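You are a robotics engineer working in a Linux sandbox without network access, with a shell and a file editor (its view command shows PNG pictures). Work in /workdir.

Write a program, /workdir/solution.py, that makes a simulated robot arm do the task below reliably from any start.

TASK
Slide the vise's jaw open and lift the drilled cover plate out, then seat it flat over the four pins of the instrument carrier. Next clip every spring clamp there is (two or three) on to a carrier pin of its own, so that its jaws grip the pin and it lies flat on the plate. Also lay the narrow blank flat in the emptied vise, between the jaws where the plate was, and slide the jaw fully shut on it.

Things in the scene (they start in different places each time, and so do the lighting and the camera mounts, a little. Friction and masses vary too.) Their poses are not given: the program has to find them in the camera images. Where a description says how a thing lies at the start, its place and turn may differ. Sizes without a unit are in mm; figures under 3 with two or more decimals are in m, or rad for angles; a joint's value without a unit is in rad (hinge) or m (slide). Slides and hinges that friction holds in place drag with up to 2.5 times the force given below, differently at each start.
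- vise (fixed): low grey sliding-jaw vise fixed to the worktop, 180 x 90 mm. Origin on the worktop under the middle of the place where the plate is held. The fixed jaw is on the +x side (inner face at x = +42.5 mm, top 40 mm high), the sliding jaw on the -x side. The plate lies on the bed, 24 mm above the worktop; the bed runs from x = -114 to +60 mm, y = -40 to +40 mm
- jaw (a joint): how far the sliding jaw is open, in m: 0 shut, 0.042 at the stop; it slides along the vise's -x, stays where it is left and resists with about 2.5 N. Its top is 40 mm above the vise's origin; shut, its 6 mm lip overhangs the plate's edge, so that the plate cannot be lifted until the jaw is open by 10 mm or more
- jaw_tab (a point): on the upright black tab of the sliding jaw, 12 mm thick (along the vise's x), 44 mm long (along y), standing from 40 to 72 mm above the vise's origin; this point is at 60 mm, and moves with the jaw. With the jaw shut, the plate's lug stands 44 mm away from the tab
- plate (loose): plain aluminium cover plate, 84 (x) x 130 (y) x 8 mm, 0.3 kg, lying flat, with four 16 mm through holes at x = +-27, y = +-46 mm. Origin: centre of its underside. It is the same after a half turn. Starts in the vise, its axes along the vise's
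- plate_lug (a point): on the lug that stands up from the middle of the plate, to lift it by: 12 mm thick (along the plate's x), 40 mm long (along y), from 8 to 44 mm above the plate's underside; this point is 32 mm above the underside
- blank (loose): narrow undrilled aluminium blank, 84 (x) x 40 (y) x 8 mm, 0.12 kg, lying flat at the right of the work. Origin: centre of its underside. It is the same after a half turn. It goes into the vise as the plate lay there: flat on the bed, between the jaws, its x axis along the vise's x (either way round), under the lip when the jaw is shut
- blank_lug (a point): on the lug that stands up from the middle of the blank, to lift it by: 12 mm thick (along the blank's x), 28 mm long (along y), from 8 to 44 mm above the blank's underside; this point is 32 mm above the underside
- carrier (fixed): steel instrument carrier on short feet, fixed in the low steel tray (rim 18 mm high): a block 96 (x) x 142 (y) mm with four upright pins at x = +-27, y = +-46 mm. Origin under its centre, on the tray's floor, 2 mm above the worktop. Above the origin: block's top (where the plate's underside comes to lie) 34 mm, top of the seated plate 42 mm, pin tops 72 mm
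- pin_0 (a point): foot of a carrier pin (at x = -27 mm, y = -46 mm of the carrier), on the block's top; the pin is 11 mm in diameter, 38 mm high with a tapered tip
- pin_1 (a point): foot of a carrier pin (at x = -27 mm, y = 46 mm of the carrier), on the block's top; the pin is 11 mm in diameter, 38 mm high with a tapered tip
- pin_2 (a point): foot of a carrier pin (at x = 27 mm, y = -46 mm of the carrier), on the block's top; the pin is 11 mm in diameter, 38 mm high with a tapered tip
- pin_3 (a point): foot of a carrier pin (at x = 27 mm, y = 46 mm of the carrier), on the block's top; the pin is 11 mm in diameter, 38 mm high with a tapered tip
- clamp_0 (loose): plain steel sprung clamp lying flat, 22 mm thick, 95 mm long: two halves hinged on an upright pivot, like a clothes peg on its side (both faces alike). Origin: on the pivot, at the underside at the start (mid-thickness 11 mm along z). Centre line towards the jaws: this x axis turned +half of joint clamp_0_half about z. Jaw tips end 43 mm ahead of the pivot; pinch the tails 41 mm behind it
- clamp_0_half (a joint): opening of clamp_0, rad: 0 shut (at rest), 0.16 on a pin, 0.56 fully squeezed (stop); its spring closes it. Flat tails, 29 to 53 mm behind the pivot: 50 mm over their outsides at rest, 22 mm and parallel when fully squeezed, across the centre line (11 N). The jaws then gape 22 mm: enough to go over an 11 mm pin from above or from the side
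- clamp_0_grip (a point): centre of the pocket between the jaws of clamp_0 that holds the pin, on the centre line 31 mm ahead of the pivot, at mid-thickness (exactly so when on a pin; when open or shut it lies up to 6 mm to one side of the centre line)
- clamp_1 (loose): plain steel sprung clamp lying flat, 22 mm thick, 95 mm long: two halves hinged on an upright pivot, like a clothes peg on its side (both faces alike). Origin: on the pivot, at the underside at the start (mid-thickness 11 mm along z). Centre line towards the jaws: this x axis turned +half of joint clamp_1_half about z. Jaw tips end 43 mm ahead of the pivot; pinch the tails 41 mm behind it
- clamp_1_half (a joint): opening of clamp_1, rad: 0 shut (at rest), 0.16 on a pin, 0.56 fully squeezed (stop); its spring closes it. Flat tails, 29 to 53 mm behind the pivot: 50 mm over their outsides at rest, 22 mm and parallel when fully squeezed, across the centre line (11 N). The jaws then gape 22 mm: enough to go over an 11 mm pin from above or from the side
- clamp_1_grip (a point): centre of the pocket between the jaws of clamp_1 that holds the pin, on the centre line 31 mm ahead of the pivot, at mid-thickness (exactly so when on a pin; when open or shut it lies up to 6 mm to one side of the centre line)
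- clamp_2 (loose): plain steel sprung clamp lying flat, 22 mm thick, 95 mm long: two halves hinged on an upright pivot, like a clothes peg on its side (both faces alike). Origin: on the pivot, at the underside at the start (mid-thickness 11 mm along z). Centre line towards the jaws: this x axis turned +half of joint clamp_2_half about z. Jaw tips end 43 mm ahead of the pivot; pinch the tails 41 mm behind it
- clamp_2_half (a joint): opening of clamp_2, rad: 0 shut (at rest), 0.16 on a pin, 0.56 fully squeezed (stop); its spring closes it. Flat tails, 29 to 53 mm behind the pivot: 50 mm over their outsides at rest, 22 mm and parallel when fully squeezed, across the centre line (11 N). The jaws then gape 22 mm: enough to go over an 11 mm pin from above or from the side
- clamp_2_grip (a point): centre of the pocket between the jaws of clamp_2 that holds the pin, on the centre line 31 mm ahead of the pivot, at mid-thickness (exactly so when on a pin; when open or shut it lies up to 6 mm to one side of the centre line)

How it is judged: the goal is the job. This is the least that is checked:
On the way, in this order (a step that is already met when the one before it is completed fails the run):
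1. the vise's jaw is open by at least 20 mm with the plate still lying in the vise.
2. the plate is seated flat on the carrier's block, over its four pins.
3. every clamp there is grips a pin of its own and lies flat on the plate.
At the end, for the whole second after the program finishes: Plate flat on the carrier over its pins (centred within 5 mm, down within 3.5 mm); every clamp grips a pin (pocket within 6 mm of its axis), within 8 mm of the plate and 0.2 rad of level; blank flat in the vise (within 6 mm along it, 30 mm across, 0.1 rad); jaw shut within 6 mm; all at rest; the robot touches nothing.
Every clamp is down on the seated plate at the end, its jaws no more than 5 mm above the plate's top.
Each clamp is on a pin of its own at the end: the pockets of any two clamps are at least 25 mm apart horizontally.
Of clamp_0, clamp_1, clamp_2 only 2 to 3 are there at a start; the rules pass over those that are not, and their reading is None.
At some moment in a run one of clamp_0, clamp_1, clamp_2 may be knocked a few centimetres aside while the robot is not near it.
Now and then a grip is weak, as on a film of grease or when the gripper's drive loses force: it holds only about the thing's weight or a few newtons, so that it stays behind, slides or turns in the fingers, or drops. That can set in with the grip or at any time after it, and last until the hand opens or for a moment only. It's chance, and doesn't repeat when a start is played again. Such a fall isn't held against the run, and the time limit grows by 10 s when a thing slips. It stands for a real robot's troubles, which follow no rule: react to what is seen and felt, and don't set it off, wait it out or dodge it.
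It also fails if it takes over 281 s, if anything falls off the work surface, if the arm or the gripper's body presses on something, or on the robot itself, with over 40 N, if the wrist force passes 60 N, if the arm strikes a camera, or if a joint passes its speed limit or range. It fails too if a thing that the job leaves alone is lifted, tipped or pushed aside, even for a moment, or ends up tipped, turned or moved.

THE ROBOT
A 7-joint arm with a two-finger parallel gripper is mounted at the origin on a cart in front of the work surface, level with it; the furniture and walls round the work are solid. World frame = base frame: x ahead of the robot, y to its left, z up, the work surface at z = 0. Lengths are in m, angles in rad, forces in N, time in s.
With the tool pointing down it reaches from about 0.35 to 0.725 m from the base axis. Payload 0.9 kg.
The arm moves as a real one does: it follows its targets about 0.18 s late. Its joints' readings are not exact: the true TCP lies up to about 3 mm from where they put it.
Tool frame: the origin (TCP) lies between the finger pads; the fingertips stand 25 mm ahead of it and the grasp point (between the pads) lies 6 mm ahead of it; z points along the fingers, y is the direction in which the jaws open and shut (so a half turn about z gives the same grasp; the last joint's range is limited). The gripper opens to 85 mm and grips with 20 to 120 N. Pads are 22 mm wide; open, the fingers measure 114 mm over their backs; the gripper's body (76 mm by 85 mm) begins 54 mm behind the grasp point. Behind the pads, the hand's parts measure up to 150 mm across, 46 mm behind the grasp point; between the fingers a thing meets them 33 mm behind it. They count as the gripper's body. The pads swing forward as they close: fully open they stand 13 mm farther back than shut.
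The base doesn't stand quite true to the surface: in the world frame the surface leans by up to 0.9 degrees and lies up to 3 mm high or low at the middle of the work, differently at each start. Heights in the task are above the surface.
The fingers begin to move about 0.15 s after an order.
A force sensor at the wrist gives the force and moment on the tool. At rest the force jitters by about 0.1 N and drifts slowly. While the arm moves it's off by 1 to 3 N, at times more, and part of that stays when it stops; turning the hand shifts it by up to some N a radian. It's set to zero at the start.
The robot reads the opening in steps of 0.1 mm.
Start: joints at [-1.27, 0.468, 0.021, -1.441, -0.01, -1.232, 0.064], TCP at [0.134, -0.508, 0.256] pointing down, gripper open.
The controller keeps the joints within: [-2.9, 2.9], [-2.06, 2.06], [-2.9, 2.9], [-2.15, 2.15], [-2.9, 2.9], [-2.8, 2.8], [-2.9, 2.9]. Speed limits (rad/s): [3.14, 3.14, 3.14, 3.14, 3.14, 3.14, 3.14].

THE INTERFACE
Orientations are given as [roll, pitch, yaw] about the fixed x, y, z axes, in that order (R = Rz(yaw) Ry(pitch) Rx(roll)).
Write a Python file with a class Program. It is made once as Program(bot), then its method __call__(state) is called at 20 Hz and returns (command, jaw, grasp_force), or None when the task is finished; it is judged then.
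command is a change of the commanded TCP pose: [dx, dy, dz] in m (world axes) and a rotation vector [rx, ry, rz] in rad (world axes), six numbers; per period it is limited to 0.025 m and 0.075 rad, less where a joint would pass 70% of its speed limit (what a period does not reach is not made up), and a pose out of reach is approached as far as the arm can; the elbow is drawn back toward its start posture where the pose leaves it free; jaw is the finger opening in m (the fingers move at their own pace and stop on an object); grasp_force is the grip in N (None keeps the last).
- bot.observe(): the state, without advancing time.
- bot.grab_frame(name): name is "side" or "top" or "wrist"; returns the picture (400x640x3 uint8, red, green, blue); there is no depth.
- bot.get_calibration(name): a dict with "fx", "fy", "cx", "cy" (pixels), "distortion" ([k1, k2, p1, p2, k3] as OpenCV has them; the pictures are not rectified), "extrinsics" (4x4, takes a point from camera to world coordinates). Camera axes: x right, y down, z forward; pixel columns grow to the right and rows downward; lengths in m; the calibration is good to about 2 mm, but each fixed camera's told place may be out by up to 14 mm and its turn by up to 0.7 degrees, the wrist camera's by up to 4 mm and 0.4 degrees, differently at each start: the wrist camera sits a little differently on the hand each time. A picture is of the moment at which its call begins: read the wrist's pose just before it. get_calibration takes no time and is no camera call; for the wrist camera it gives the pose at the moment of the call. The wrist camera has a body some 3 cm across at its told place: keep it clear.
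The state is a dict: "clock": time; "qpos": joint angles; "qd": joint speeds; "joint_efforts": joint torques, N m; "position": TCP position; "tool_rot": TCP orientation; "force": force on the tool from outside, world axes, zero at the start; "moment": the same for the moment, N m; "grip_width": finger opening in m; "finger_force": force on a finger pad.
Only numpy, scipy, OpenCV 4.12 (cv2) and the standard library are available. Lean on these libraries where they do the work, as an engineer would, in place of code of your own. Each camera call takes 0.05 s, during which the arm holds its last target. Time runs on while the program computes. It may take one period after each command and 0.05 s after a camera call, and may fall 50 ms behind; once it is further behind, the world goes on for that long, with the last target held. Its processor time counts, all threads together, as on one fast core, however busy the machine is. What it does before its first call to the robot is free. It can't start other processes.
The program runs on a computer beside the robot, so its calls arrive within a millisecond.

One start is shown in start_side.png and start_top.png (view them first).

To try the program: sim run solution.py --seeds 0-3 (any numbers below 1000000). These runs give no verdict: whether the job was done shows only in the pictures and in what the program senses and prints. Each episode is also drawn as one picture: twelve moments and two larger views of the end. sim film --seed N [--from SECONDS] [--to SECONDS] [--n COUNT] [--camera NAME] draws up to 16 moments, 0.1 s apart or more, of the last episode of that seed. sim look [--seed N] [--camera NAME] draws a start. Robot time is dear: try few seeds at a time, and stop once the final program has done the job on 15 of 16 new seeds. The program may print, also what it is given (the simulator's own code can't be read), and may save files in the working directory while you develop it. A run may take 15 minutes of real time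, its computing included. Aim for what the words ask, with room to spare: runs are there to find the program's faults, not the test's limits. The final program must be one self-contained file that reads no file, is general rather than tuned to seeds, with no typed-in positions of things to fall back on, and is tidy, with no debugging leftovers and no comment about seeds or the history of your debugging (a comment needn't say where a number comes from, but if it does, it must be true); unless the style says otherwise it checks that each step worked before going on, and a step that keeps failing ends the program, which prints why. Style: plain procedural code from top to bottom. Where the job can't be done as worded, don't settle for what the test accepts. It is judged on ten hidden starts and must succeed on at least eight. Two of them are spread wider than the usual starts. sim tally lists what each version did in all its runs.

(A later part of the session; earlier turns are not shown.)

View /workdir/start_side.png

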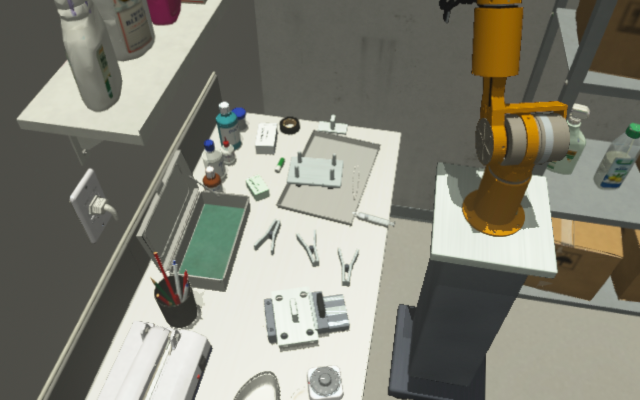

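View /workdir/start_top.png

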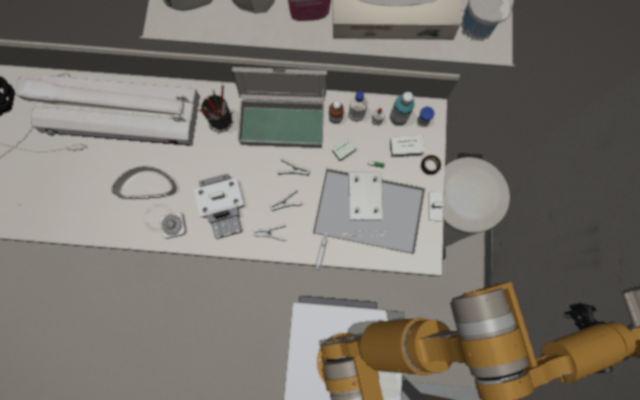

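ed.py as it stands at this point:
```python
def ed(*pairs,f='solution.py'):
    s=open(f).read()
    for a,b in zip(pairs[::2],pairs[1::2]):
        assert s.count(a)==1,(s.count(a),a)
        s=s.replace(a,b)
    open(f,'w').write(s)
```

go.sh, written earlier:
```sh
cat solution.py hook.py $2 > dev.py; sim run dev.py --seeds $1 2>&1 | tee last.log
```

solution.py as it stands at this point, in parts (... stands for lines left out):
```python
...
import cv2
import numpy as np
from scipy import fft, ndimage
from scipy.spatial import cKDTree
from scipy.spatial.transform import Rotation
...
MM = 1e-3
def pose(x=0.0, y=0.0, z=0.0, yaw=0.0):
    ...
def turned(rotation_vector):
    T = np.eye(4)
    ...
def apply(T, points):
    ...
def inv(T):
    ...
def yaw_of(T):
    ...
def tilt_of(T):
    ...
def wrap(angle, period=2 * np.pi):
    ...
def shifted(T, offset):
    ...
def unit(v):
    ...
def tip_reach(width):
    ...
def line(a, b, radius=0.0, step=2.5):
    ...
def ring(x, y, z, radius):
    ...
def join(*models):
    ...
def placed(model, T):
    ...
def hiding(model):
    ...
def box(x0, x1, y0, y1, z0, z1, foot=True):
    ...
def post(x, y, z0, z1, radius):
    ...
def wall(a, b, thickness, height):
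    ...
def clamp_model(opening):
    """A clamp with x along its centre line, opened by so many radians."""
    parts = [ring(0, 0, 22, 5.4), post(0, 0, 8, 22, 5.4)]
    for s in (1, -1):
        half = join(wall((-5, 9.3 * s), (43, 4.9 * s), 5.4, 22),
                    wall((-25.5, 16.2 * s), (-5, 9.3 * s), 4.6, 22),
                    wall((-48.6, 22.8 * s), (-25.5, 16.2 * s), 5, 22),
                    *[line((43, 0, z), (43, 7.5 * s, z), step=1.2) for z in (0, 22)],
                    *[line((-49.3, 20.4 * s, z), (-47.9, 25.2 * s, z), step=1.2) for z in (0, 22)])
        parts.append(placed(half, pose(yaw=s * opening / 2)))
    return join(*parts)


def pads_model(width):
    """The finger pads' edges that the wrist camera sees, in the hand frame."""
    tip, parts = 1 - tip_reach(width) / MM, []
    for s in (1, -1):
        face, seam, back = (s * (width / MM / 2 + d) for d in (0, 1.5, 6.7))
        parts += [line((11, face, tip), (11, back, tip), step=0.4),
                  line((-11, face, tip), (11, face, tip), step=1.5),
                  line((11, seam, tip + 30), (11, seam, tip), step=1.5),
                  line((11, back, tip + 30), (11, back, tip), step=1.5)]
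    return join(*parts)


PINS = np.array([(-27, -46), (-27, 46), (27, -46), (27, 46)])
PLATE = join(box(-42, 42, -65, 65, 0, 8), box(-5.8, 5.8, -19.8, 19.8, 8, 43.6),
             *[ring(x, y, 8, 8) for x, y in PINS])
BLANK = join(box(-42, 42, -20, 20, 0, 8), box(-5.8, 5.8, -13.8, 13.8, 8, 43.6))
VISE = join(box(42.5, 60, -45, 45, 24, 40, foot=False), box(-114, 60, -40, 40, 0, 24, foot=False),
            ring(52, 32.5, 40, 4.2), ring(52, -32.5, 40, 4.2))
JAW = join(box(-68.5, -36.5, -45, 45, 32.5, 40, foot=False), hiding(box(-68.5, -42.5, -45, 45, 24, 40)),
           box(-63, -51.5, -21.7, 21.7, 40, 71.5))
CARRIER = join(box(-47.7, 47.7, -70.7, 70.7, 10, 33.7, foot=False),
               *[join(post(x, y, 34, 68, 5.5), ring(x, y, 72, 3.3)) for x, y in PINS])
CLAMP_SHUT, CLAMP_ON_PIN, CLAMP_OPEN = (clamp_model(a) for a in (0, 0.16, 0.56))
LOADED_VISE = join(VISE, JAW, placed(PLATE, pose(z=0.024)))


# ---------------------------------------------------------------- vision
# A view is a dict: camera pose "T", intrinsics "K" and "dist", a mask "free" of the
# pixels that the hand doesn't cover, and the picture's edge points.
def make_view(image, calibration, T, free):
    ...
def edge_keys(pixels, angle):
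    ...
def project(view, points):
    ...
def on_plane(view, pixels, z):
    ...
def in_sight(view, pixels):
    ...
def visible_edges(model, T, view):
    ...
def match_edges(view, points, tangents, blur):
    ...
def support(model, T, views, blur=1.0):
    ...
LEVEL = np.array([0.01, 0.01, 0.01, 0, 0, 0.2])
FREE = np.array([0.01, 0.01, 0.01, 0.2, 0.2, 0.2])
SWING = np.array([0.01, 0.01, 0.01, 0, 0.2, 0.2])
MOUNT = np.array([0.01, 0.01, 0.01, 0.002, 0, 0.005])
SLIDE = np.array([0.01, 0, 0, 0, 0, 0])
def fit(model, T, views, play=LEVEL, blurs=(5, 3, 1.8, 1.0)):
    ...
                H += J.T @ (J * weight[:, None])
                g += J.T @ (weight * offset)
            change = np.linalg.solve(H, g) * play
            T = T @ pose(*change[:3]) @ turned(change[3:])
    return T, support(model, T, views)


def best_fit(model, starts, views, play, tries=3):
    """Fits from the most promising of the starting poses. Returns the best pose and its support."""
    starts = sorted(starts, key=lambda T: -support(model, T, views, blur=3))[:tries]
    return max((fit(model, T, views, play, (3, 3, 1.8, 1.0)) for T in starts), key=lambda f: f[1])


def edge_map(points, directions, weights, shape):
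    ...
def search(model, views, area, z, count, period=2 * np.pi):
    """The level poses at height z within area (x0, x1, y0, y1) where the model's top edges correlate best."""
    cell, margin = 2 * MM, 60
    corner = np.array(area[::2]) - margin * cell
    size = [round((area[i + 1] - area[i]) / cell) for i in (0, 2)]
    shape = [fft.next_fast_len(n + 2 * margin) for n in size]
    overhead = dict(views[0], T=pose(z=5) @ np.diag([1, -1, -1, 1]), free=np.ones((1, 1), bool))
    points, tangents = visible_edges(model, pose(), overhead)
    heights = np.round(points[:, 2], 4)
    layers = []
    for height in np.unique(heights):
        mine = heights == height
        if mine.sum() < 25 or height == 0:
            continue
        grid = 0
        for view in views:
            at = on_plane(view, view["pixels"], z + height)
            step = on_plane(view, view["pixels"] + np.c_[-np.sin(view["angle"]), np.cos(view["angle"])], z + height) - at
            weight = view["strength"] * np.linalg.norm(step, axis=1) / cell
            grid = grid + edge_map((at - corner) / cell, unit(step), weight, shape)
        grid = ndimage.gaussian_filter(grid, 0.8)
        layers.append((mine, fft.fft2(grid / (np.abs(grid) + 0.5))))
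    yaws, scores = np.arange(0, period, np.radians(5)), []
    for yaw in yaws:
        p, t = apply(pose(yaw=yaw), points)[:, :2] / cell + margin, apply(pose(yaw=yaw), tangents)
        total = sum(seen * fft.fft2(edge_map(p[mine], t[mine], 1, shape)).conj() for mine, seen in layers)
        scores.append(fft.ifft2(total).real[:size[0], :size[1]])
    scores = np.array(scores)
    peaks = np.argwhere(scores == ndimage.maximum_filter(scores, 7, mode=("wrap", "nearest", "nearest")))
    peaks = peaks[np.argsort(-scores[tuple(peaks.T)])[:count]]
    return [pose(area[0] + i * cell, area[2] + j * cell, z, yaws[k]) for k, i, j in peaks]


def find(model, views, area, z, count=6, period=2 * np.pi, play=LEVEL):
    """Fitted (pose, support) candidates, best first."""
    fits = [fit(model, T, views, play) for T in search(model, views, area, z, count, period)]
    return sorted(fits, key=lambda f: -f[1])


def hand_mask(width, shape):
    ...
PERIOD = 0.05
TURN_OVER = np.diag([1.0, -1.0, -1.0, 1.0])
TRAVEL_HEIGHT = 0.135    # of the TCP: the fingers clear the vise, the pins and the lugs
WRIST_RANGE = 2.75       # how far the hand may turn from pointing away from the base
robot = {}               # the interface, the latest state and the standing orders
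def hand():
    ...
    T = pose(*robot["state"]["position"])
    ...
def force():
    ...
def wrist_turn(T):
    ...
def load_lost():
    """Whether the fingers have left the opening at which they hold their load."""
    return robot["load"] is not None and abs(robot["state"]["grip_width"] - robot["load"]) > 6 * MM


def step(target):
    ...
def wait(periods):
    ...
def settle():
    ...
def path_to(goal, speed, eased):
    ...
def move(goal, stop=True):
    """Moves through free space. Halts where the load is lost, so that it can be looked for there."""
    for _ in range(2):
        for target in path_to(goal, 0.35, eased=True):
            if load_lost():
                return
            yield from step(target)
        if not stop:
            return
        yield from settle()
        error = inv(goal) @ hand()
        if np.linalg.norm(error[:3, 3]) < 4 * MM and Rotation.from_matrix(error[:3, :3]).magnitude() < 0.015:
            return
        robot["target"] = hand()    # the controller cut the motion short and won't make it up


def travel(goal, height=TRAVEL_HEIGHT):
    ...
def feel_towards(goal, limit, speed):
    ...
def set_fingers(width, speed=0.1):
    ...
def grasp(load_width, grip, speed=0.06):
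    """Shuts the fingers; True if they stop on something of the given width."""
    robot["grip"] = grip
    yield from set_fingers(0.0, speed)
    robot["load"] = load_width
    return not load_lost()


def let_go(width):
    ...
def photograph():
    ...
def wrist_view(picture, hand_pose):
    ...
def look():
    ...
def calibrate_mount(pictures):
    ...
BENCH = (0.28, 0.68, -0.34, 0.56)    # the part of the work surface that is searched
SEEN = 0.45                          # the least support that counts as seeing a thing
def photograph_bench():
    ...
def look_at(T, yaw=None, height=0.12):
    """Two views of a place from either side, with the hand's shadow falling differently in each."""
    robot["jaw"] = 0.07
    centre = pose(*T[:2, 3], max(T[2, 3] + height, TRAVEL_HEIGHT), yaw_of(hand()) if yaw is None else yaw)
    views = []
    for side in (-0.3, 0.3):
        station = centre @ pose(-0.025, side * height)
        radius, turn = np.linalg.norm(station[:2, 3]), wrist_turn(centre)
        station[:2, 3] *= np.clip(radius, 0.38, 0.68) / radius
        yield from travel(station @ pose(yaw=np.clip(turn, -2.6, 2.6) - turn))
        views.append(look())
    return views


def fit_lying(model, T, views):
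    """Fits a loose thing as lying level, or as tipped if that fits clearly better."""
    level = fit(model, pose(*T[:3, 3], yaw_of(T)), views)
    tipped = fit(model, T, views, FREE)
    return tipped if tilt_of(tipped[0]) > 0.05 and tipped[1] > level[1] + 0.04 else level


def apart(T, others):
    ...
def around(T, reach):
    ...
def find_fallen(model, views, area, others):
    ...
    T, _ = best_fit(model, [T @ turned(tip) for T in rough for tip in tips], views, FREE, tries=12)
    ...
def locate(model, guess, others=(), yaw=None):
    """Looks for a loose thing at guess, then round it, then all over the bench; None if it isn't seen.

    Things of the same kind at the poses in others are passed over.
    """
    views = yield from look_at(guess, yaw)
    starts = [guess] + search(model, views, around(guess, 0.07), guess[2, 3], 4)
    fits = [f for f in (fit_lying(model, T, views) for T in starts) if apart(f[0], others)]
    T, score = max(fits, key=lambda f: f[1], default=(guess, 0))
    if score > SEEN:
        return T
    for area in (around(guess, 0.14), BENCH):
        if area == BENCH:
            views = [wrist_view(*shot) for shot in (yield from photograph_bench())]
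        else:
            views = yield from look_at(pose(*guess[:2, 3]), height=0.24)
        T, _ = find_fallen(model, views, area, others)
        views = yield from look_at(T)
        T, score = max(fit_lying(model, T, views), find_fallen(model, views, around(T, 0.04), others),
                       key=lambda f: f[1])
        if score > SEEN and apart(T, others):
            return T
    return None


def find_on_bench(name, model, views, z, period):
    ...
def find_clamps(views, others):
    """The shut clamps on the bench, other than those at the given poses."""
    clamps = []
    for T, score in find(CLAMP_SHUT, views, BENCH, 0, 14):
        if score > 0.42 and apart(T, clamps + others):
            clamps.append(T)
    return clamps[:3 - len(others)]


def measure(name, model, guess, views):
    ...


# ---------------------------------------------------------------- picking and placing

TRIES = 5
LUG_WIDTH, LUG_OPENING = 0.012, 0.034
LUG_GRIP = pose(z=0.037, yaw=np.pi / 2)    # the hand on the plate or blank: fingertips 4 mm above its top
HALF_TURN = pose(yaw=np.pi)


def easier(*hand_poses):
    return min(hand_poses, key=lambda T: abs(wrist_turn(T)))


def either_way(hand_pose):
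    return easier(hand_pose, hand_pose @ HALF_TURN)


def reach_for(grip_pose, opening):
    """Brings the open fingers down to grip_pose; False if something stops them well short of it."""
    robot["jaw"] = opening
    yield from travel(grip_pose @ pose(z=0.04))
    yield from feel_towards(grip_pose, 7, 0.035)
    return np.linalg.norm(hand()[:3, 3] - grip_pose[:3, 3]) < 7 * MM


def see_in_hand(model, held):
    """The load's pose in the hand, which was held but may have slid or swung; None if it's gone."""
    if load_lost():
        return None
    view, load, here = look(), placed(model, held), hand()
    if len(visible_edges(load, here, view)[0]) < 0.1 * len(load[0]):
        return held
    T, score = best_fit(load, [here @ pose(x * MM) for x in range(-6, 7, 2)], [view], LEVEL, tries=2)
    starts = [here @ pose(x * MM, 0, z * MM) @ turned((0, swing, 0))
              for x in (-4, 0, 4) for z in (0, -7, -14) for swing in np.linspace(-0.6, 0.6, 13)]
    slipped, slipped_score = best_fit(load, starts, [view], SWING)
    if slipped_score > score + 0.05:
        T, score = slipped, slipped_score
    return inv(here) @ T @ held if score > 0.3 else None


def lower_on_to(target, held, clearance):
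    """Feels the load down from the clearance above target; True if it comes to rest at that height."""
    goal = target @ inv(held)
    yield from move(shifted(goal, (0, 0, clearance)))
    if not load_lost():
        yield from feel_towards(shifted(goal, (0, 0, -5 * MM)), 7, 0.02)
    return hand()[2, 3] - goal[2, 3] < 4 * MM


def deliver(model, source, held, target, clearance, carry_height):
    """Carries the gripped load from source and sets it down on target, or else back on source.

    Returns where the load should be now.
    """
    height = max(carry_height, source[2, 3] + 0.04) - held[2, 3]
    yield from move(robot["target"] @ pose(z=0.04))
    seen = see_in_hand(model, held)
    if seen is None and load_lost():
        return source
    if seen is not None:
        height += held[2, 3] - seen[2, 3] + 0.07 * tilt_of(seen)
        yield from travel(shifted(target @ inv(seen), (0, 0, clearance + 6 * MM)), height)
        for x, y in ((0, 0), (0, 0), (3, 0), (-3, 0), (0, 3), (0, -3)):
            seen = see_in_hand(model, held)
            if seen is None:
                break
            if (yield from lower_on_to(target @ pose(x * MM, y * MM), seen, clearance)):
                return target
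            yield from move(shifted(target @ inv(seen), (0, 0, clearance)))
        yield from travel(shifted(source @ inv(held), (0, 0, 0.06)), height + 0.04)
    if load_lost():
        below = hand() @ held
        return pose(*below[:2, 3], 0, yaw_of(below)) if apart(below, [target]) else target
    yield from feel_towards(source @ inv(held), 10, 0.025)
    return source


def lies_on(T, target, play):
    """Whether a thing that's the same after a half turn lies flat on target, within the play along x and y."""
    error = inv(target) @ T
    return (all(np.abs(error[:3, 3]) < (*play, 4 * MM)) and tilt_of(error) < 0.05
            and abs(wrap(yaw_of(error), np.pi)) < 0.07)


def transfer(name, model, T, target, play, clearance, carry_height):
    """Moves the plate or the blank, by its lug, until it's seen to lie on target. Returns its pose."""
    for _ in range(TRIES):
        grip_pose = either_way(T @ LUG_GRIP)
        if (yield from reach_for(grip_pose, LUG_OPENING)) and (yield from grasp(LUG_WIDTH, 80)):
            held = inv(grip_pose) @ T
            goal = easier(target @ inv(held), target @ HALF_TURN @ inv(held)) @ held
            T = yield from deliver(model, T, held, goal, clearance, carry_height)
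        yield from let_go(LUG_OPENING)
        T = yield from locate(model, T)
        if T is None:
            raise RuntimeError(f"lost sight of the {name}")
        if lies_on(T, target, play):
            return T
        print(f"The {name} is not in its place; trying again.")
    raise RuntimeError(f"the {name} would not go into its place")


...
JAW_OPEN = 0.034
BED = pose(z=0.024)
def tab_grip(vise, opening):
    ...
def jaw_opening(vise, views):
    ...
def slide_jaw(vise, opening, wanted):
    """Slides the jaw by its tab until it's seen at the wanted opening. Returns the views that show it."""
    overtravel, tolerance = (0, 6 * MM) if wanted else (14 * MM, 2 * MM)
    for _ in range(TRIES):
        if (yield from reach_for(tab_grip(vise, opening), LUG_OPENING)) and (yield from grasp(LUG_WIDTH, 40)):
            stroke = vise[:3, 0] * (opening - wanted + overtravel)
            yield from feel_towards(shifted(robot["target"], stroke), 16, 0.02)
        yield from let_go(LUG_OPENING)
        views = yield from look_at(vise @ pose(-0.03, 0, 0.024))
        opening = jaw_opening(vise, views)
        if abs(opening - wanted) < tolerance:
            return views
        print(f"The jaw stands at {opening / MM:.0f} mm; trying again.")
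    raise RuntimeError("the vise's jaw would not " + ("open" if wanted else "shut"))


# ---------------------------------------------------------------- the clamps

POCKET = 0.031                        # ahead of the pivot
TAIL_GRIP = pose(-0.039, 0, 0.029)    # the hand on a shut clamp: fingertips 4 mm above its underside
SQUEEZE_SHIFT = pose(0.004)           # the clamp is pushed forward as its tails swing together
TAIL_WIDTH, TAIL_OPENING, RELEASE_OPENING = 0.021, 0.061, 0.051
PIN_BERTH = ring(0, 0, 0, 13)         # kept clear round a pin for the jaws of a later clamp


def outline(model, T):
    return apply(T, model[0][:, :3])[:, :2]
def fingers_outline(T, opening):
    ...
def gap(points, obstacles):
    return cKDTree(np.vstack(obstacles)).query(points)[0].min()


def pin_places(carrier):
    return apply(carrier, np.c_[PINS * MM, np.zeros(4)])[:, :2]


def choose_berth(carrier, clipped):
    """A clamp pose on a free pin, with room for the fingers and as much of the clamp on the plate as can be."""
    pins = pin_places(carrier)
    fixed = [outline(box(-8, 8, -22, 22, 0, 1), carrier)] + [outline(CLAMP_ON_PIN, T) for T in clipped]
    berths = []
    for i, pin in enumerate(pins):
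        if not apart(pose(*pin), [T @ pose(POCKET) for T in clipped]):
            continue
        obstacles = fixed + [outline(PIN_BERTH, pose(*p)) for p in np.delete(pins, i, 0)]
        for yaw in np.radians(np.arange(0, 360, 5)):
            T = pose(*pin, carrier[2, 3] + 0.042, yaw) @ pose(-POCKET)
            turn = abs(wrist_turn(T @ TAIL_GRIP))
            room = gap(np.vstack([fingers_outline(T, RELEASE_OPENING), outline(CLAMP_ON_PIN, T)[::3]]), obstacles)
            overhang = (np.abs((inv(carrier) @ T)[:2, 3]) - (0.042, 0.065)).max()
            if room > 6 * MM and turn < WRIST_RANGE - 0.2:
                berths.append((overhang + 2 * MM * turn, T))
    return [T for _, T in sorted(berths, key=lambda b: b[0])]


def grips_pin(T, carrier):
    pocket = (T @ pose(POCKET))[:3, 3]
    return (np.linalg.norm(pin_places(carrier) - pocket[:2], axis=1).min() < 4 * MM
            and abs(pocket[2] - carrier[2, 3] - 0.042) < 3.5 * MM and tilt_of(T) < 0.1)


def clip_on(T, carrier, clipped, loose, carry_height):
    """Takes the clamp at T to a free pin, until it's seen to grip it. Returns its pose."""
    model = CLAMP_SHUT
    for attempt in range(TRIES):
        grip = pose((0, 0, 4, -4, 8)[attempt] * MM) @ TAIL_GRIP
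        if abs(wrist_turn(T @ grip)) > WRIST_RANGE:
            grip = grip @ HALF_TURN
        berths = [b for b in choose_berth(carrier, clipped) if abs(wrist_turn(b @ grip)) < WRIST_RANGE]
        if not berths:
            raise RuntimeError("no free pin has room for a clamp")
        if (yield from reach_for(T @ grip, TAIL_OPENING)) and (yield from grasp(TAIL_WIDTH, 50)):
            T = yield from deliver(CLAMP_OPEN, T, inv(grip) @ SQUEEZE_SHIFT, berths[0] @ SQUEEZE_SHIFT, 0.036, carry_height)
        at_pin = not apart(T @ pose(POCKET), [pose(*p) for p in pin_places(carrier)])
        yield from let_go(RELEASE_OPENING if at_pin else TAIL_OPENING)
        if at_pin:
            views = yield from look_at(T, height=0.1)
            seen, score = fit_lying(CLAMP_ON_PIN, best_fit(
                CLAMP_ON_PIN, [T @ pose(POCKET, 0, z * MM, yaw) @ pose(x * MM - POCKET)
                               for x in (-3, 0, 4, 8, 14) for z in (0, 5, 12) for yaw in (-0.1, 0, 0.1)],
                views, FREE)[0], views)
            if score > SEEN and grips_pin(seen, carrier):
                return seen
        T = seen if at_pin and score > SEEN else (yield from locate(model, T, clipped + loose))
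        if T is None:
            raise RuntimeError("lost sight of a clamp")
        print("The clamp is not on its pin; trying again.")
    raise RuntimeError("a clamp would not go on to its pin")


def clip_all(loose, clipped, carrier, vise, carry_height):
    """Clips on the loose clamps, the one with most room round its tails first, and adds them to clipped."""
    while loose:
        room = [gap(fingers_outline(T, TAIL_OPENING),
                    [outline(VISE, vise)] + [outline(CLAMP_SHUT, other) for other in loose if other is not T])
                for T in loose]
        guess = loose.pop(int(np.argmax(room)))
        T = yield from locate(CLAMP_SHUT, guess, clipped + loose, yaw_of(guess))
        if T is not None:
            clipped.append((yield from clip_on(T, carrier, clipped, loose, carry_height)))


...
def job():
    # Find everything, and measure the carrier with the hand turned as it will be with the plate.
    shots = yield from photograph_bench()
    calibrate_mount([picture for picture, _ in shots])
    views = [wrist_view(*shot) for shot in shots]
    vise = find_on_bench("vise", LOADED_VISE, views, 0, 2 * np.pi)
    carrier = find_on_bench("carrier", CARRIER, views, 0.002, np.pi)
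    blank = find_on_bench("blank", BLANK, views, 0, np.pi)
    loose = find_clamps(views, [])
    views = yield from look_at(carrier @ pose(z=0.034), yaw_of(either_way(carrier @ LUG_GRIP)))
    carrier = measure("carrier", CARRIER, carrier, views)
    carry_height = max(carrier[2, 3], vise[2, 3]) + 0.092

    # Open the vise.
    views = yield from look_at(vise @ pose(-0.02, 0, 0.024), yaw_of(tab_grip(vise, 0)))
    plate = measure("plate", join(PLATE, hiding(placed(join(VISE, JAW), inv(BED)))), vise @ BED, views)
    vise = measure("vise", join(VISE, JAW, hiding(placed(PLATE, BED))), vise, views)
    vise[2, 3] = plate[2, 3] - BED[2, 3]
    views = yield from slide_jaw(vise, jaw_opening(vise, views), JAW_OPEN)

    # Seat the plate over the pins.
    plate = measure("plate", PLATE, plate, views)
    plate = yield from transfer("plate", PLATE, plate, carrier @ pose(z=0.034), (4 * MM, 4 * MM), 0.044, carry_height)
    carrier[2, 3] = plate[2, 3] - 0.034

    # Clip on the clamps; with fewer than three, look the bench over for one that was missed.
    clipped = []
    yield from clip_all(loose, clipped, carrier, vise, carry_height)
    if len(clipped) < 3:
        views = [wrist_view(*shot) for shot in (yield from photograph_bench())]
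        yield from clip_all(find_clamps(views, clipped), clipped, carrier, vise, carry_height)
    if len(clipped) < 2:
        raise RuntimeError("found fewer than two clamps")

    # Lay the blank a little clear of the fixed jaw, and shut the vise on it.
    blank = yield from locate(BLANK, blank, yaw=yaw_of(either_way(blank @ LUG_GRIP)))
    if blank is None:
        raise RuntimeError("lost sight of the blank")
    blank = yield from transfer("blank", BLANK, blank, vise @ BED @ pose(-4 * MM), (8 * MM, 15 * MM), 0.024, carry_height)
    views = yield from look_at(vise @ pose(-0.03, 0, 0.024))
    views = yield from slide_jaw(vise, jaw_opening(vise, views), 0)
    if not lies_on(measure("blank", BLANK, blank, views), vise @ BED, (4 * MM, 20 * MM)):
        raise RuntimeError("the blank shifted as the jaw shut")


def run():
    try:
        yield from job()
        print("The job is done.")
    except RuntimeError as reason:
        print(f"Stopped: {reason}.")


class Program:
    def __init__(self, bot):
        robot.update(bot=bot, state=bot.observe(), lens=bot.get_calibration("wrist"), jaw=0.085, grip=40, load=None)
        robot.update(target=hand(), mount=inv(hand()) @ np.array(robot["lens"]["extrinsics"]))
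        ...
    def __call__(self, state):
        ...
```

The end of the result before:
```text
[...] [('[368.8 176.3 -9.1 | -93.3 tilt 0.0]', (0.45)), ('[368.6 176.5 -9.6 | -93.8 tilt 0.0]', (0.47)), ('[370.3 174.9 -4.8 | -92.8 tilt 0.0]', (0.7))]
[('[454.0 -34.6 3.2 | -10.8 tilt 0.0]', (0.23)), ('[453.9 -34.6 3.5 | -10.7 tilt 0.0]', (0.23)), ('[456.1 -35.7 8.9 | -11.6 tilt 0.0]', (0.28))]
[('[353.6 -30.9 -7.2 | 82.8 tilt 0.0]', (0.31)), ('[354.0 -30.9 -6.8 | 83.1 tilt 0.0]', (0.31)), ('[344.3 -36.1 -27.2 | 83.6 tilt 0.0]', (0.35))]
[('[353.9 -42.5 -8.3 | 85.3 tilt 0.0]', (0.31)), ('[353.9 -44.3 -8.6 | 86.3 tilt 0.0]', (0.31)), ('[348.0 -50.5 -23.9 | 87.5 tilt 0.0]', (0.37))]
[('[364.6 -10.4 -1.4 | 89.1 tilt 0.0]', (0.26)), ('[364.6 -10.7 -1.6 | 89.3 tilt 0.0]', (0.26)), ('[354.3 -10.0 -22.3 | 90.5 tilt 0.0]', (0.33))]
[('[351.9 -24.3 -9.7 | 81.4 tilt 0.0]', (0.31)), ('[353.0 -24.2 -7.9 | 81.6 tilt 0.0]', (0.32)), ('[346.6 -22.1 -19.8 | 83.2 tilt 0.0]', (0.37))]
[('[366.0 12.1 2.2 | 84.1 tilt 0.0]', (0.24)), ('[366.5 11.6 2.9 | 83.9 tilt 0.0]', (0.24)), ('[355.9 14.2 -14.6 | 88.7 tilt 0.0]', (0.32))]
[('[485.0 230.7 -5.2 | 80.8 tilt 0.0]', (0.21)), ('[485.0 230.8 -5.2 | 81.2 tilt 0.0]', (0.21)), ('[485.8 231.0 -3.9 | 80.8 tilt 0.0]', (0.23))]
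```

```bash
cd /workdir; rm d/r95346*; python3 - <<'E'
from ed import ed
ed('''wall((-5, 9.3 * s), (43, 4.9 * s), 5.4, 22),
                    wall((-25.5, 16.2 * s), (-5, 9.3 * s), 4.6, 22),
                    wall((-48.6, 22.8 * s), (-25.5, 16.2 * s), 5, 22),''','''wall((-5, 9.1 * s), (43, 5.1 * s), 5.6, 22),
                    wall((-25.5, 15.6 * s), (-5, 9.5 * s), 4.4, 22),
                    wall((-48.6, 22.4 * s), (-25.5, 15.8 * s), 5.2, 22),''',
'(0, 0.16, 0.56)','(0, 0.15, 0.565)',
'box(-5.8, 5.8, -19.8, 19.8, 8, 43.6)','box(-5.4, 5.4, -19.4, 19.4, 8, 43.4)',
'box(-42, 42, -20, 20, 0, 8), box(-5.8, 5.8, -13.8, 13.8, 8, 43.6)','box(-41.7, 41.7, -19.7, 19.7, 0.3, 7.7), box(-5.4, 5.4, -13.4, 13.4, 7.7, 43.4)',
'mine.sum() < 25 or height == 0','mine.sum() < 25 or height < MM',
'box(-47.7, 47.7, -70.7, 70.7, 10, 33.7','box(-47.3, 47.3, -70.3, 70.3, 10, 33.4',
'''    fits = [fit(model, T, views, play) for T in search(model, views, area, z, count, period)]
''','''    fits = [best_fit(model, [T @ pose(z=dz * MM) for dz in (-6, 0, 6)], nearest_views(views, T), LEVEL, tries=2)
            for T in search(model, views, area, z, count, period)]
''',
'def find(model, views, area, z, count=6, period=2 * np.pi, play=LEVEL):','''def nearest_views(views, T):
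    """The three views that show the place closest to their middle."""
    return sorted(views, key=lambda v: np.linalg.norm(project(v, T[None, :3, 3]) - v["K"][:2, 2]))[:3]


def find(model, views, area, z, count, period=2 * np.pi):''',
'''    starts = sorted(starts, key=lambda T: -support(model, T, views, blur=3))[:tries]
    return max((fit(model, T, views, play, (3, 3, 1.8, 1.0)) for T in starts), key=lambda f: f[1])''',
'''    starts = sorted(starts, key=lambda T: -support(model, T, nearest_views(views, T), blur=3))[:tries]
    return best(fit(model, T, nearest_views(views, T), play, (3, 3, 1.8, 1.0)) for T in starts)''',
'for dz in (-6, 0, 6)], nearest_views(views, T), LEVEL','for dz in (-6, 0, 6)], views, LEVEL',
'def best_fit(','''def best(fits):
    return max(fits, key=lambda f: f[1], default=(None, 0))


def best_fit(''',
'score > 0.42 and apart','score > SEEN and abs(T[2, 3]) < 15 * MM and apart',
'np.clip(radius, 0.38, 0.68)','np.clip(radius, 0.40, 0.66)',
'''    level = fit(model, pose(*T[:3, 3], yaw_of(T)), views)
    tipped = fit(model, T, views, FREE)
''','''    tipped = fit(model, T, views, FREE)
    level = best(fit(model, pose(*start[:3, 3], yaw_of(start)), views) for start in (T, tipped[0]))
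''',
'''    starts = [guess] + search(model, views, around(guess, 0.07), guess[2, 3], 4)
    fits = [f for f in (fit_lying(model, T, views) for T in starts) if apart(f[0], others)]
    T, score = max(fits, key=lambda f: f[1], default=(guess, 0))
''','''    starts = [T for T, _ in find(model, views, around(guess, 0.07), guess[2, 3], 4) if apart(T, others)]
    T, score = best(fit_lying(model, T, views) for T in [guess] + starts[:1])
    if score > SEEN and apart(T, [guess]):
        T, score = fit_lying(model, T, (yield from look_at(T)))
''',
'''        T, score = max(fit_lying(model, T, views), find_fallen(model, views, around(T, 0.04), others),
                       key=lambda f: f[1])''','''        T, score = best([fit_lying(model, T, views), find_fallen(model, views, around(T, 0.04), [])])''',
'''    robot["jaw"] = opening
    yield from travel(grip_pose @ pose(z=0.04))
    yield from feel_towards(grip_pose, 7, 0.035)
''','''    robot["jaw"] = opening
    yield from travel(grip_pose @ pose(z=max(0.04, 0.115 - grip_pose[2, 3]) if wary else 0.04))
    yield from feel_towards(grip_pose, 7, 0.022 if wary else 0.03)
''',
'''def reach_for(grip_pose, opening):
    """Brings the open fingers down to grip_pose; False if something stops them well short of it."""''',
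'''def reach_for(grip_pose, opening, wary=False):
    """Brings the open fingers down to grip_pose; False if something stops them well short of it.

    If wary, they feel their way from above the pins, as a fallen thing may lie next to anything.
    """''',
'reach_for(grip_pose, LUG_OPENING)) and (yield from grasp(LUG_WIDTH, 80))','reach_for(grip_pose, LUG_OPENING, attempt > 0)) and (yield from grasp(LUG_WIDTH, 60))',
'''    for _ in range(TRIES):
        grip_pose''','''    for attempt in range(TRIES):
        grip_pose''',
'''    if load_lost():
        return None
    view, load, here = look(), placed(model, held), hand()
    if len(visible_edges(load, here, view)[0]) < 0.1 * len(load[0]):
        return held
    T, score = best_fit(load, [here @ pose(x * MM) for x in range(-6, 7, 2)], [view], LEVEL, tries=2)
    starts = [here @ pose(x * MM, 0, z * MM) @ turned((0, swing, 0))
              for x in (-4, 0, 4) for z in (0, -7, -14) for swing in np.linspace(-0.6, 0.6, 13)]
    slipped, slipped_score = best_fit(load, starts, [view], SWING)
    if slipped_score > score + 0.05:
        T, score = slipped, slipped_score
    return inv(here) @ T @ held if score > 0.3 else None
''','''    if not gripping():
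        return None
    if held[0, 3] < -0.02:    # it sticks out behind the fingers, where the camera can't see it
        return held
    views, load, here = [look()], placed(model, held), hand()
    slid = [here @ pose(x * MM, 0, z * MM, yaw)
            for x in range(-6, 7, 2) for z in (0, -7, -14, -21) for yaw in (-0.02, 0, 0.02)]
    swung = [here @ pose(x * MM, 0, z * MM) @ PINCH @ turned((0, angle, 0)) @ inv(PINCH)
             for x in (-4, 0, 4) for z in (0, -7, -14) for angle in np.linspace(-0.6, 0.6, 13)]
    T, score = best([fit(load, here, views), best_fit(load, slid, views, LEVEL, tries=5)])
    tipped, tipped_score = best([fit(load, T, views, SWING), best_fit(load, swung, views, SWING, tries=5)])
    if tipped_score > score + 0.08:
        T, score = tipped, tipped_score
    return inv(here) @ T @ held if score > SEEN else None
''',
'HALF_TURN = pose(yaw=np.pi)\n','PINCH = pose(z=-0.015)                     # in the hand: a loosely held load swings about this point\nHALF_TURN = pose(yaw=np.pi)\n',
'''    """Whether the fingers have left the opening at which they hold their load."""
    return robot["load"] is not None and abs(robot["state"]["grip_width"] - robot["load"]) > 6 * MM
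''','''    """Whether the fingers have shut past the width of the load that they should be holding."""
    return robot["load"] is not None and robot["state"]["grip_width"] < robot["load"] - 5 * MM


def gripping():
    return abs(robot["state"]["grip_width"] - robot["load"]) <= 5 * MM
''','    return not load_lost()\n','    return gripping()\n',
'(0, 0, -5 * MM)), 7, 0.02)','(0, 0, -15 * MM)), 7, 0.018)',
'return hand()[2, 3] - goal[2, 3] < 4 * MM','return hand()[2, 3] - goal[2, 3] < 5 * MM',
'''        height += held[2, 3] - seen[2, 3] + 0.07 * tilt_of(seen)
        yield from travel(shifted(target @ inv(seen), (0, 0, clearance + 6 * MM)), height)
''','''        height += held[2, 3] - seen[2, 3] + 0.05 * tilt_of(seen)
        above = target @ inv(seen)
        above[2, 3] = height
        yield from travel(above, height)
''',
'+ 0.092','+ 0.102',
'''    return (all(np.abs(error[:3, 3]) < (*play, 4 * MM)) and tilt_of''','''    return (all(np.abs(error[:2, 3]) < play) and -7 * MM < error[2, 3] < 3.5 * MM and tilt_of''',
'''    overtravel, tolerance = (0, 6 * MM) if wanted else (14 * MM, 2 * MM)
''','''    overtravel, tolerance = (2 * MM * -1, 7 * MM) if wanted else (14 * MM, 3 * MM)    # the arm yields as it pushes
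'''.replace('2 * MM * -1','-2 * MM'),
'TAIL_GRIP = pose(-0.039, 0, 0.029)    # the hand on a shut clamp: fingertips 4 mm','TAIL_GRIP = pose(-0.039, 0, 0.030)    # the hand on a shut clamp: fingertips 5 mm',
'# the clamp is pushed forward as its tails swing together','# a clamp moves forward as it is squeezed, and back as it is let go',
'''                berths.append((overhang + 2 * MM * turn, T))''','''                cramped = max(0, 0.39 - np.linalg.norm((T @ TAIL_GRIP)[:2, 3]))
                berths.append((overhang + 2 * MM * turn + cramped, T))''')
s=open('solution.py').read()
a=s.index('def clip_on(');b=s.index('def clip_all(')
s=s[:a]+'''def see_on_pin(T, views):
    """The pose of a clamp that was left on a pin at about T; None if it isn't there."""
    starts = [T @ pose(POCKET, 0, z * MM, yaw) @ pose(x * MM - POCKET)
              for x in (-4, 0, 4, 8, 14) for z in (0, 5, 12) for yaw in (-0.1, -0.04, 0, 0.04, 0.1)]
    rough, _ = best_fit(CLAMP_ON_PIN, starts, views, FREE)
    seen, score = best(fit_lying(CLAMP_ON_PIN, start, views) for start in (T, rough))
    return seen if score > SEEN else None


def clip_on(T, carrier, clipped, loose, carry_height):
    """Takes the clamp at T to a free pin, until it's seen to grip it. Returns its pose."""
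    for attempt in range(TRIES):
        grip = pose((0, 0, 5, -7, 10)[attempt] * MM) @ TAIL_GRIP
        if abs(wrist_turn(T @ grip)) > WRIST_RANGE:
            grip = grip @ HALF_TURN
        berths = [b for b in free_berths(carrier, clipped) if abs(wrist_turn(b @ grip)) < WRIST_RANGE]
        if not berths:
            raise RuntimeError("no free pin has room for a clamp")
        if (yield from reach_for(T @ grip, TAIL_OPENING, attempt > 0)) and (yield from grasp(TAIL_WIDTH, 50)):
            T = yield from deliver(CLAMP_OPEN, T @ SQUEEZE_SHIFT, inv(grip) @ SQUEEZE_SHIFT,
                                   berths[0] @ SQUEEZE_SHIFT, 0.036, carry_height)
            T = T @ inv(SQUEEZE_SHIFT)
        at_pin = not apart(T @ pose(POCKET), [pose(*p) for p in pin_places(carrier)])
        yield from let_go(RELEASE_OPENING if at_pin else TAIL_OPENING)
        seen = see_on_pin(T, (yield from look_at(T, height=0.1))) if at_pin else None
        if seen is not None and grips_pin(seen, carrier):
            return seen
        print("The clamp is not on its pin; trying again.")
        T = yield from recover_clamp(T, seen, clipped + loose)
    raise RuntimeError("a clamp would not go on to its pin")


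def recover_clamp(T, seen, others):
    """The pose of the clamp that should be at T: as seen on the pin, or else as found by looking round."""
    if seen is None:
        seen = yield from locate(CLAMP_SHUT, T, others)
    if seen is None:
        raise RuntimeError("lost sight of a clamp")
    return seen


'''+s[b:]
s=s.replace('def choose_berth','def free_berths').replace('''"""A clamp pose on a free pin, with room for the fingers and as much of the clamp on the plate as can be."""''','''"""Clamp poses on free pins with room for the fingers; those that rest most on the plate come first."""''')
s=s.replace('''        raise RuntimeError("the blank shifted as the jaw shut")
''','''        raise RuntimeError("the blank shifted as the jaw shut")

    # See that the clamps have stayed on, and put back any that hasn't.
    views = yield from look_at(carrier @ pose(z=0.042), yaw=0, height=0.17)
    for _ in range(len(clipped)):
        T = clipped.pop(0)
        seen = see_on_pin(T, views)
        if seen is None or not grips_pin(seen, carrier):
            seen = see_on_pin(T, (yield from look_at(T, yaw_of(T), 0.1)))
        if seen is None or not grips_pin(seen, carrier):
            print("A clamp has come off its pin; putting it back.")
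            T = yield from recover_clamp(T, seen, clipped)
            seen = yield from clip_on(T, carrier, clipped, [], carry_height)
        clipped.append(seen)
''')
open('solution.py','w').write(s)
E
cat > drop.py <<'E'

_rng=np.random.default_rng();_D={'done':set(),'at':None,'n':0}
_dl=deliver
def deliver(m,src,held,tgt,*a):
    k=len(m[0])
    if k not in _D['done']:
        _D['done'].add(k);_D['at']=(tgt,_rng.uniform(.03,.9)*np.linalg.norm(src[:2,3]-tgt[:2,3]),held)
    r=yield from _dl(m,src,held,tgt,*a);_D['at']=None;return r
_s2=step
def step(t):
    if _D['at'] and np.linalg.norm((hand()@_D['at'][2])[:2,3]-_D['at'][0][:2,3])<_D['at'][1]:
        _p('DROP',ps(hand()));_D['at']=None;_D['n']=2 if robot['load']<.015 else 6
    for c in _s2(t):
        if _D['n']:_D['n']-=1;c=(c[0],.06,c[2])
        yield c
E
time sh go.sh 5-8 drop.py | grep -v -e jaw_op -e find_on_b
```

```text
seed 5: ran (135.47 s, 29.97 s of it while the program computed)
  peaks (forces smoothed over 0.04 s; joint_speed as a share of its limit): {'wrist_N': 16.37, 'joint_speed': 0.52}
  printed:
    LOG d/r59820.pkl
    12.5 calibrate_mount  None [2.6 -0.7 0.7 | -0.2 t0.0](0.76, [0])
    12.5 find_clamps  [397.4 192.4 -4.2 | 37.3 t0.0](0.7, [5, 6]) [496.1 305.3 -1.8 | -131.2 t0.0](0.66, [6, 7]) [533.3 194.4 -1.2 | -28.6 t0.0](0.65, [6, 4]) 
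    25.7 measure carrier [457.2 29.0 -3.7 | 85.1 t0.0](0.68, [9, 8]) 
    30.4 measure plate [501.5 449.9 25.8 | 14.6 t0.0](0.7, [10, 11]) 
    30.4 measure vise [501.3 451.3 0.6 | 14.4 t0.0](0.63, [10, 11]) 
    34.9 grasp True w11.3 f39
    40.8 measure plate [501.5 449.9 26.3 | 14.6 t0.0](0.69, [12, 13]) 
    44.9 grasp True w11.2 f60
    45.8 see_in_hand  [0.6 -0.1 -37.5 | -90.0 t0.0] 0.71/0.71 t0.3 v14
    47.4 DROP [494.0 385.8 141.8 | 87.8 t0.2]
    47.8 see_in_hand  None 0.71/0.71 t0.3 v14
    56.1 find_fallen  [439.9 323.7 49.8 | -34.8 t0.0](0.3, [17, 18]) 0.2984 
    61.4 find_fallen  [439.1 324.1 46.7 | -34.9 t6.5](0.34, [19, 20]) 0.3390 
    75.8 find_fallen  [439.0 325.0 47.0 | 145.6 t0.0](0.33, [21, 22]) 0.3323 
    86.1 find_fallen  [429.9 330.7 30.2 | -33.9 t44.7](0.61, [28, 29]) 0.6144 
    86.1 locate [429.9 330.7 30.2 | -33.9 t44.7](0.61, [28, 29]) 
    86.1 lies_on  False [298.2 52.7 -0.1 | -119.1 t44.7]
    The plate is not in its place; trying again.
    95.3 grasp False w0.0 f0
    100.1 locate [430.0 330.7 29.8 | -34.1 t44.8](0.52, [30, 31]) 
    100.1 lies_on  False [298.3 52.7 -0.5 | -119.2 t44.8]
    The plate is not in its place; trying again.
    106.3 grasp False w0.0 f0
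    111.0 locate [430.0 330.7 29.8 | -34.1 t44.8](0.52, [32, 33]) 
    111.0 lies_on  False [298.3 52.7 -0.4 | -119.2 t44.8]
    The plate is not in its place; trying again.
    117.2 grasp False w0.0 f0
    121.9 locate [430.0 330.7 29.8 | -34.1 t44.8](0.52, [34, 35]) 
    121.9 lies_on  False [298.3 52.7 -0.5 | -119.2 t44.8]
    The plate is not in its place; trying again.
    128.5 grasp False w0.0 f0
    133.2 locate [430.0 330.7 29.8 | -34.1 t44.8](0.52, [36, 37]) 
    133.2 lies_on  False [298.3 52.7 -0.4 | -119.2 t44.8]
    The plate is not in its place; trying again.
    Stopped: the plate would not go into its place.
seed 6: ran (88.71 s, 24.91 s of it while the program computed)
  peaks (forces smoothed over 0.04 s; joint_speed as a share of its limit): {'wrist_N': 13.96, 'joint_speed': 0.25}
  printed:
    LOG d/r39478.pkl
    12.4 calibrate_mount  None [-0.1 -1.0 5.3 | 0.0 t0.1](0.75, [0])
    12.4 find_clamps  [356.3 224.2 -1.5 | 44.0 t0.0](0.66, [5, 6]) [444.1 165.3 -0.4 | 94.7 t0.0](0.64, [5, 4]) [526.3 160.5 0.2 | -97.0 t0.0](0.62, [4, 5]) 
    25.3 measure carrier [468.0 -49.9 0.2 | 95.2 t0.0](0.64, [9, 8]) 
    29.9 measure plate [446.7 353.3 25.2 | 16.8 t0.0](0.7, [10, 11]) 
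    29.9 measure vise [448.4 351.0 -1.8 | 16.7 t0.0](0.6, [10, 11]) 
    34.4 grasp True w11.3 f39
    40.4 measure plate [446.8 353.2 25.7 | 16.8 t0.0](0.7, [12, 13]) 
    44.6 grasp True w11.2 f60
    45.5 see_in_hand  [0.8 0.1 -38.0 | -90.0 t0.0] 0.76/0.76 t0.1 v14
    47.8 DROP [462.9 56.9 143.4 | 32.4 t0.2]
    48.2 see_in_hand  None 0.76/0.76 t0.1 v14
    56.3 find_fallen  [471.5 -47.3 47.6 | 95.9 t10.4](0.39, [17, 18]) 0.3872 
    61.5 find_fallen  [471.8 -46.7 45.3 | 95.6 t0.0](0.37, [19, 20]) 0.3741 
    74.4 find_fallen  [471.3 -45.5 40.2 | -84.4 t0.0](0.28, [21, 22]) 0.2787 
    84.7 find_fallen  [472.1 -46.5 47.9 | 95.6 t3.2](0.42, [28, 29]) 0.4196 
    84.7 locate None 
    Stopped: lost sight of the plate.
seed 7: ran (88.18 s, 25.02 s of it while the program computed)
  peaks (forces smoothed over 0.04 s; joint_speed as a share of its limit): {'wrist_N': 20.38, 'joint_speed': 0.23}
  printed:
    LOG d/r65226.pkl
    12.5 calibrate_mount  None [-0.2 1.4 3.7 | 0.1 t0.0](0.75, [0])
    12.5 find_clamps  [387.5 280.9 0.5 | 151.4 t0.0](0.68, [6, 5]) [487.1 207.4 2.7 | 117.7 t0.0](0.63, [5, 6]) 
    24.3 measure carrier [469.0 -19.0 -0.9 | 85.9 t0.0](0.66, [9, 8]) 
    28.9 measure plate [499.6 394.9 27.7 | 13.4 t0.0](0.66, [10, 11]) 
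    28.9 measure vise [500.8 390.4 2.6 | 12.8 t0.0](0.46, [10, 11]) 
    33.3 grasp True w11.3 f39
    39.3 measure plate [499.9 394.9 28.0 | 13.3 t0.0](0.67, [12, 13]) 
    43.4 grasp True w11.2 f60
    44.3 see_in_hand  [0.9 -0.2 -37.8 | -89.9 t0.0] 0.71/0.72 t0.4 v14
    46.9 DROP [474.7 58.3 144.4 | 16.0 t0.1]
    48.0 see_in_hand  None 0.71/0.72 t0.4 v14
    56.2 find_fallen  [473.3 -13.8 49.4 | -93.6 t3.6](0.39, [17, 18]) 0.3915 
    61.0 find_fallen  [473.1 -17.7 40.7 | -94.0 t0.0](0.32, [19, 20]) 0.3167 
    75.2 find_fallen  [481.5 386.8 9.1 | -76.9 t0.0](0.3, [21, 22]) 0.2987 
    83.5 find_fallen  [479.2 387.8 6.8 | 103.5 t0.0](0.4, [28, 29]) 0.4030 
    83.5 locate None 
    Stopped: lost sight of the plate.
seed 8: ran (138.07 s, 21.82 s of it while the program computed)
  peaks (forces smoothed over 0.04 s; joint_speed as a share of its limit): {'wrist_N': 26.78, 'joint_speed': 0.34}
  printed:
    LOG d/r44061.pkl
    12.5 calibrate_mount  None [-1.0 1.8 3.4 | -0.2 t0.1](0.76, [0])
    12.5 find_clamps  [344.0 280.2 -3.8 | 21.7 t0.0](0.66, [5, 6]) [479.7 270.1 -4.9 | 29.6 t0.0](0.61, [6, 5]) [527.6 208.5 -7.5 | 67.9 t0.0](0.6, [6, 5]) 
    25.6 measure carrier [458.6 -17.6 -1.2 | 85.3 t0.0](0.72, [9, 8]) 
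    30.5 measure plate [489.4 414.3 21.7 | 26.2 t0.0](0.74, [10, 11]) 
    30.5 measure vise [489.8 415.2 -5.0 | 26.1 t0.0](0.6, [10, 11]) 
    35.0 grasp True w11.3 f39
    41.0 measure plate [489.6 414.3 22.1 | 26.2 t0.0](0.73, [12, 13]) 
    45.2 grasp True w11.2 f60
    46.1 see_in_hand  [0.8 -0.1 -38.1 | -90.0 t0.0] 0.69/0.70 t0.4 v14
    48.3 DROP [475.3 212.0 140.0 | 59.5 t0.1]
    48.7 see_in_hand  None 0.69/0.70 t0.4 v14
    56.0 locate [470.2 136.6 16.7 | -52.2 t0.0](0.65, [17, 18]) 
    56.0 lies_on  False [154.6 1.2 -16.1 | -137.5 t0.0]
    The plate is not in its place; trying again.
    61.8 grasp True w11.3 f59
    62.7 see_in_hand  [0.1 0.1 -36.1 | -90.0 t0.0] 0.62/0.64 t1.4 v19
    65.4 see_in_hand  [-0.1 0.1 -36.3 | -90.0 t0.0] 0.62/0.65 t1.3 v20
    69.7 lower_on_to True [ 0.6 -0.2  2.5]
    73.3 locate [458.9 -18.1 34.4 | -94.9 t0.0](0.64, [21, 22]) 
    73.3 lies_on  True [-0.4 -0.3 1.6 | 179.8 t0.0]
    77.5 locate [344.4 278.8 -1.8 | 22.1 t0.0](0.74, [23, 24]) 
    82.9 grasp True w20.1 f49
    83.8 see_in_hand  [44.1 0.1 -30.9 | 0.7 t0.0] 0.65/0.65 t0.4 v25
    85.7 DROP [368.0 181.7 133.7 | -4.8 t0.2]
    87.0 see_in_hand  None 0.65/0.65 t0.4 v25
    The clamp is not on its pin; trying again.
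    97.8 find_fallen  [460.5 59.3 -3.5 | -5.9 t0.0](0.71, [30, 31]) 0.7128 
    102.3 find_fallen  [460.6 58.9 -2.5 | -5.7 t0.0](0.75, [32, 33]) 0.7537 
    102.3 locate [460.6 58.9 -2.5 | -5.7 t0.0](0.75, [32, 33]) 
    109.1 REACH BLOCKED [0.2 -0.2 35.9 | 0.1 t0.1]
    The clamp is not on its pin; trying again.
    112.3 locate [461.1 58.2 -0.8 | -5.8 t0.0](0.78, [34, 35]) 
    116.9 REACH BLOCKED [0.9 -0.4 34.7 | -0.0 t0.2]
    The clamp is not on its pin; trying again.
    120.2 locate [461.0 58.2 -1.0 | -5.8 t0.0](0.78, [36, 37]) 
    124.8 REACH BLOCKED [0.5 0.2 34.4 | 0.0 t0.1]
    The clamp is not on its pin; trying again.
    128.0 locate [461.0 58.2 -1.0 | -5.8 t0.0](0.78, [38, 39]) 
    132.8 REACH BLOCKED [0.2 -0.4 35.0 | -0.0 t0.1]
    The clamp is not on its pin; trying again.
    136.0 locate [461.0 58.2 -1.0 | -5.8 t0.0](0.78, [40, 41]) 
    Stopped: a clamp would not go on to its pin.
seed 5 drawn, picture: /workdir/pics/film_11_5.png
seed 6 drawn, picture: /workdir/pics/film_11_6.png
seed 7 drawn, picture: /workdir/pics/film_11_7.png
seed 8 drawn, picture: /workdir/pics/film_11_8.png
4 run

real	3m51.611s
user	0m0.036s
sys	0m0.007s
```

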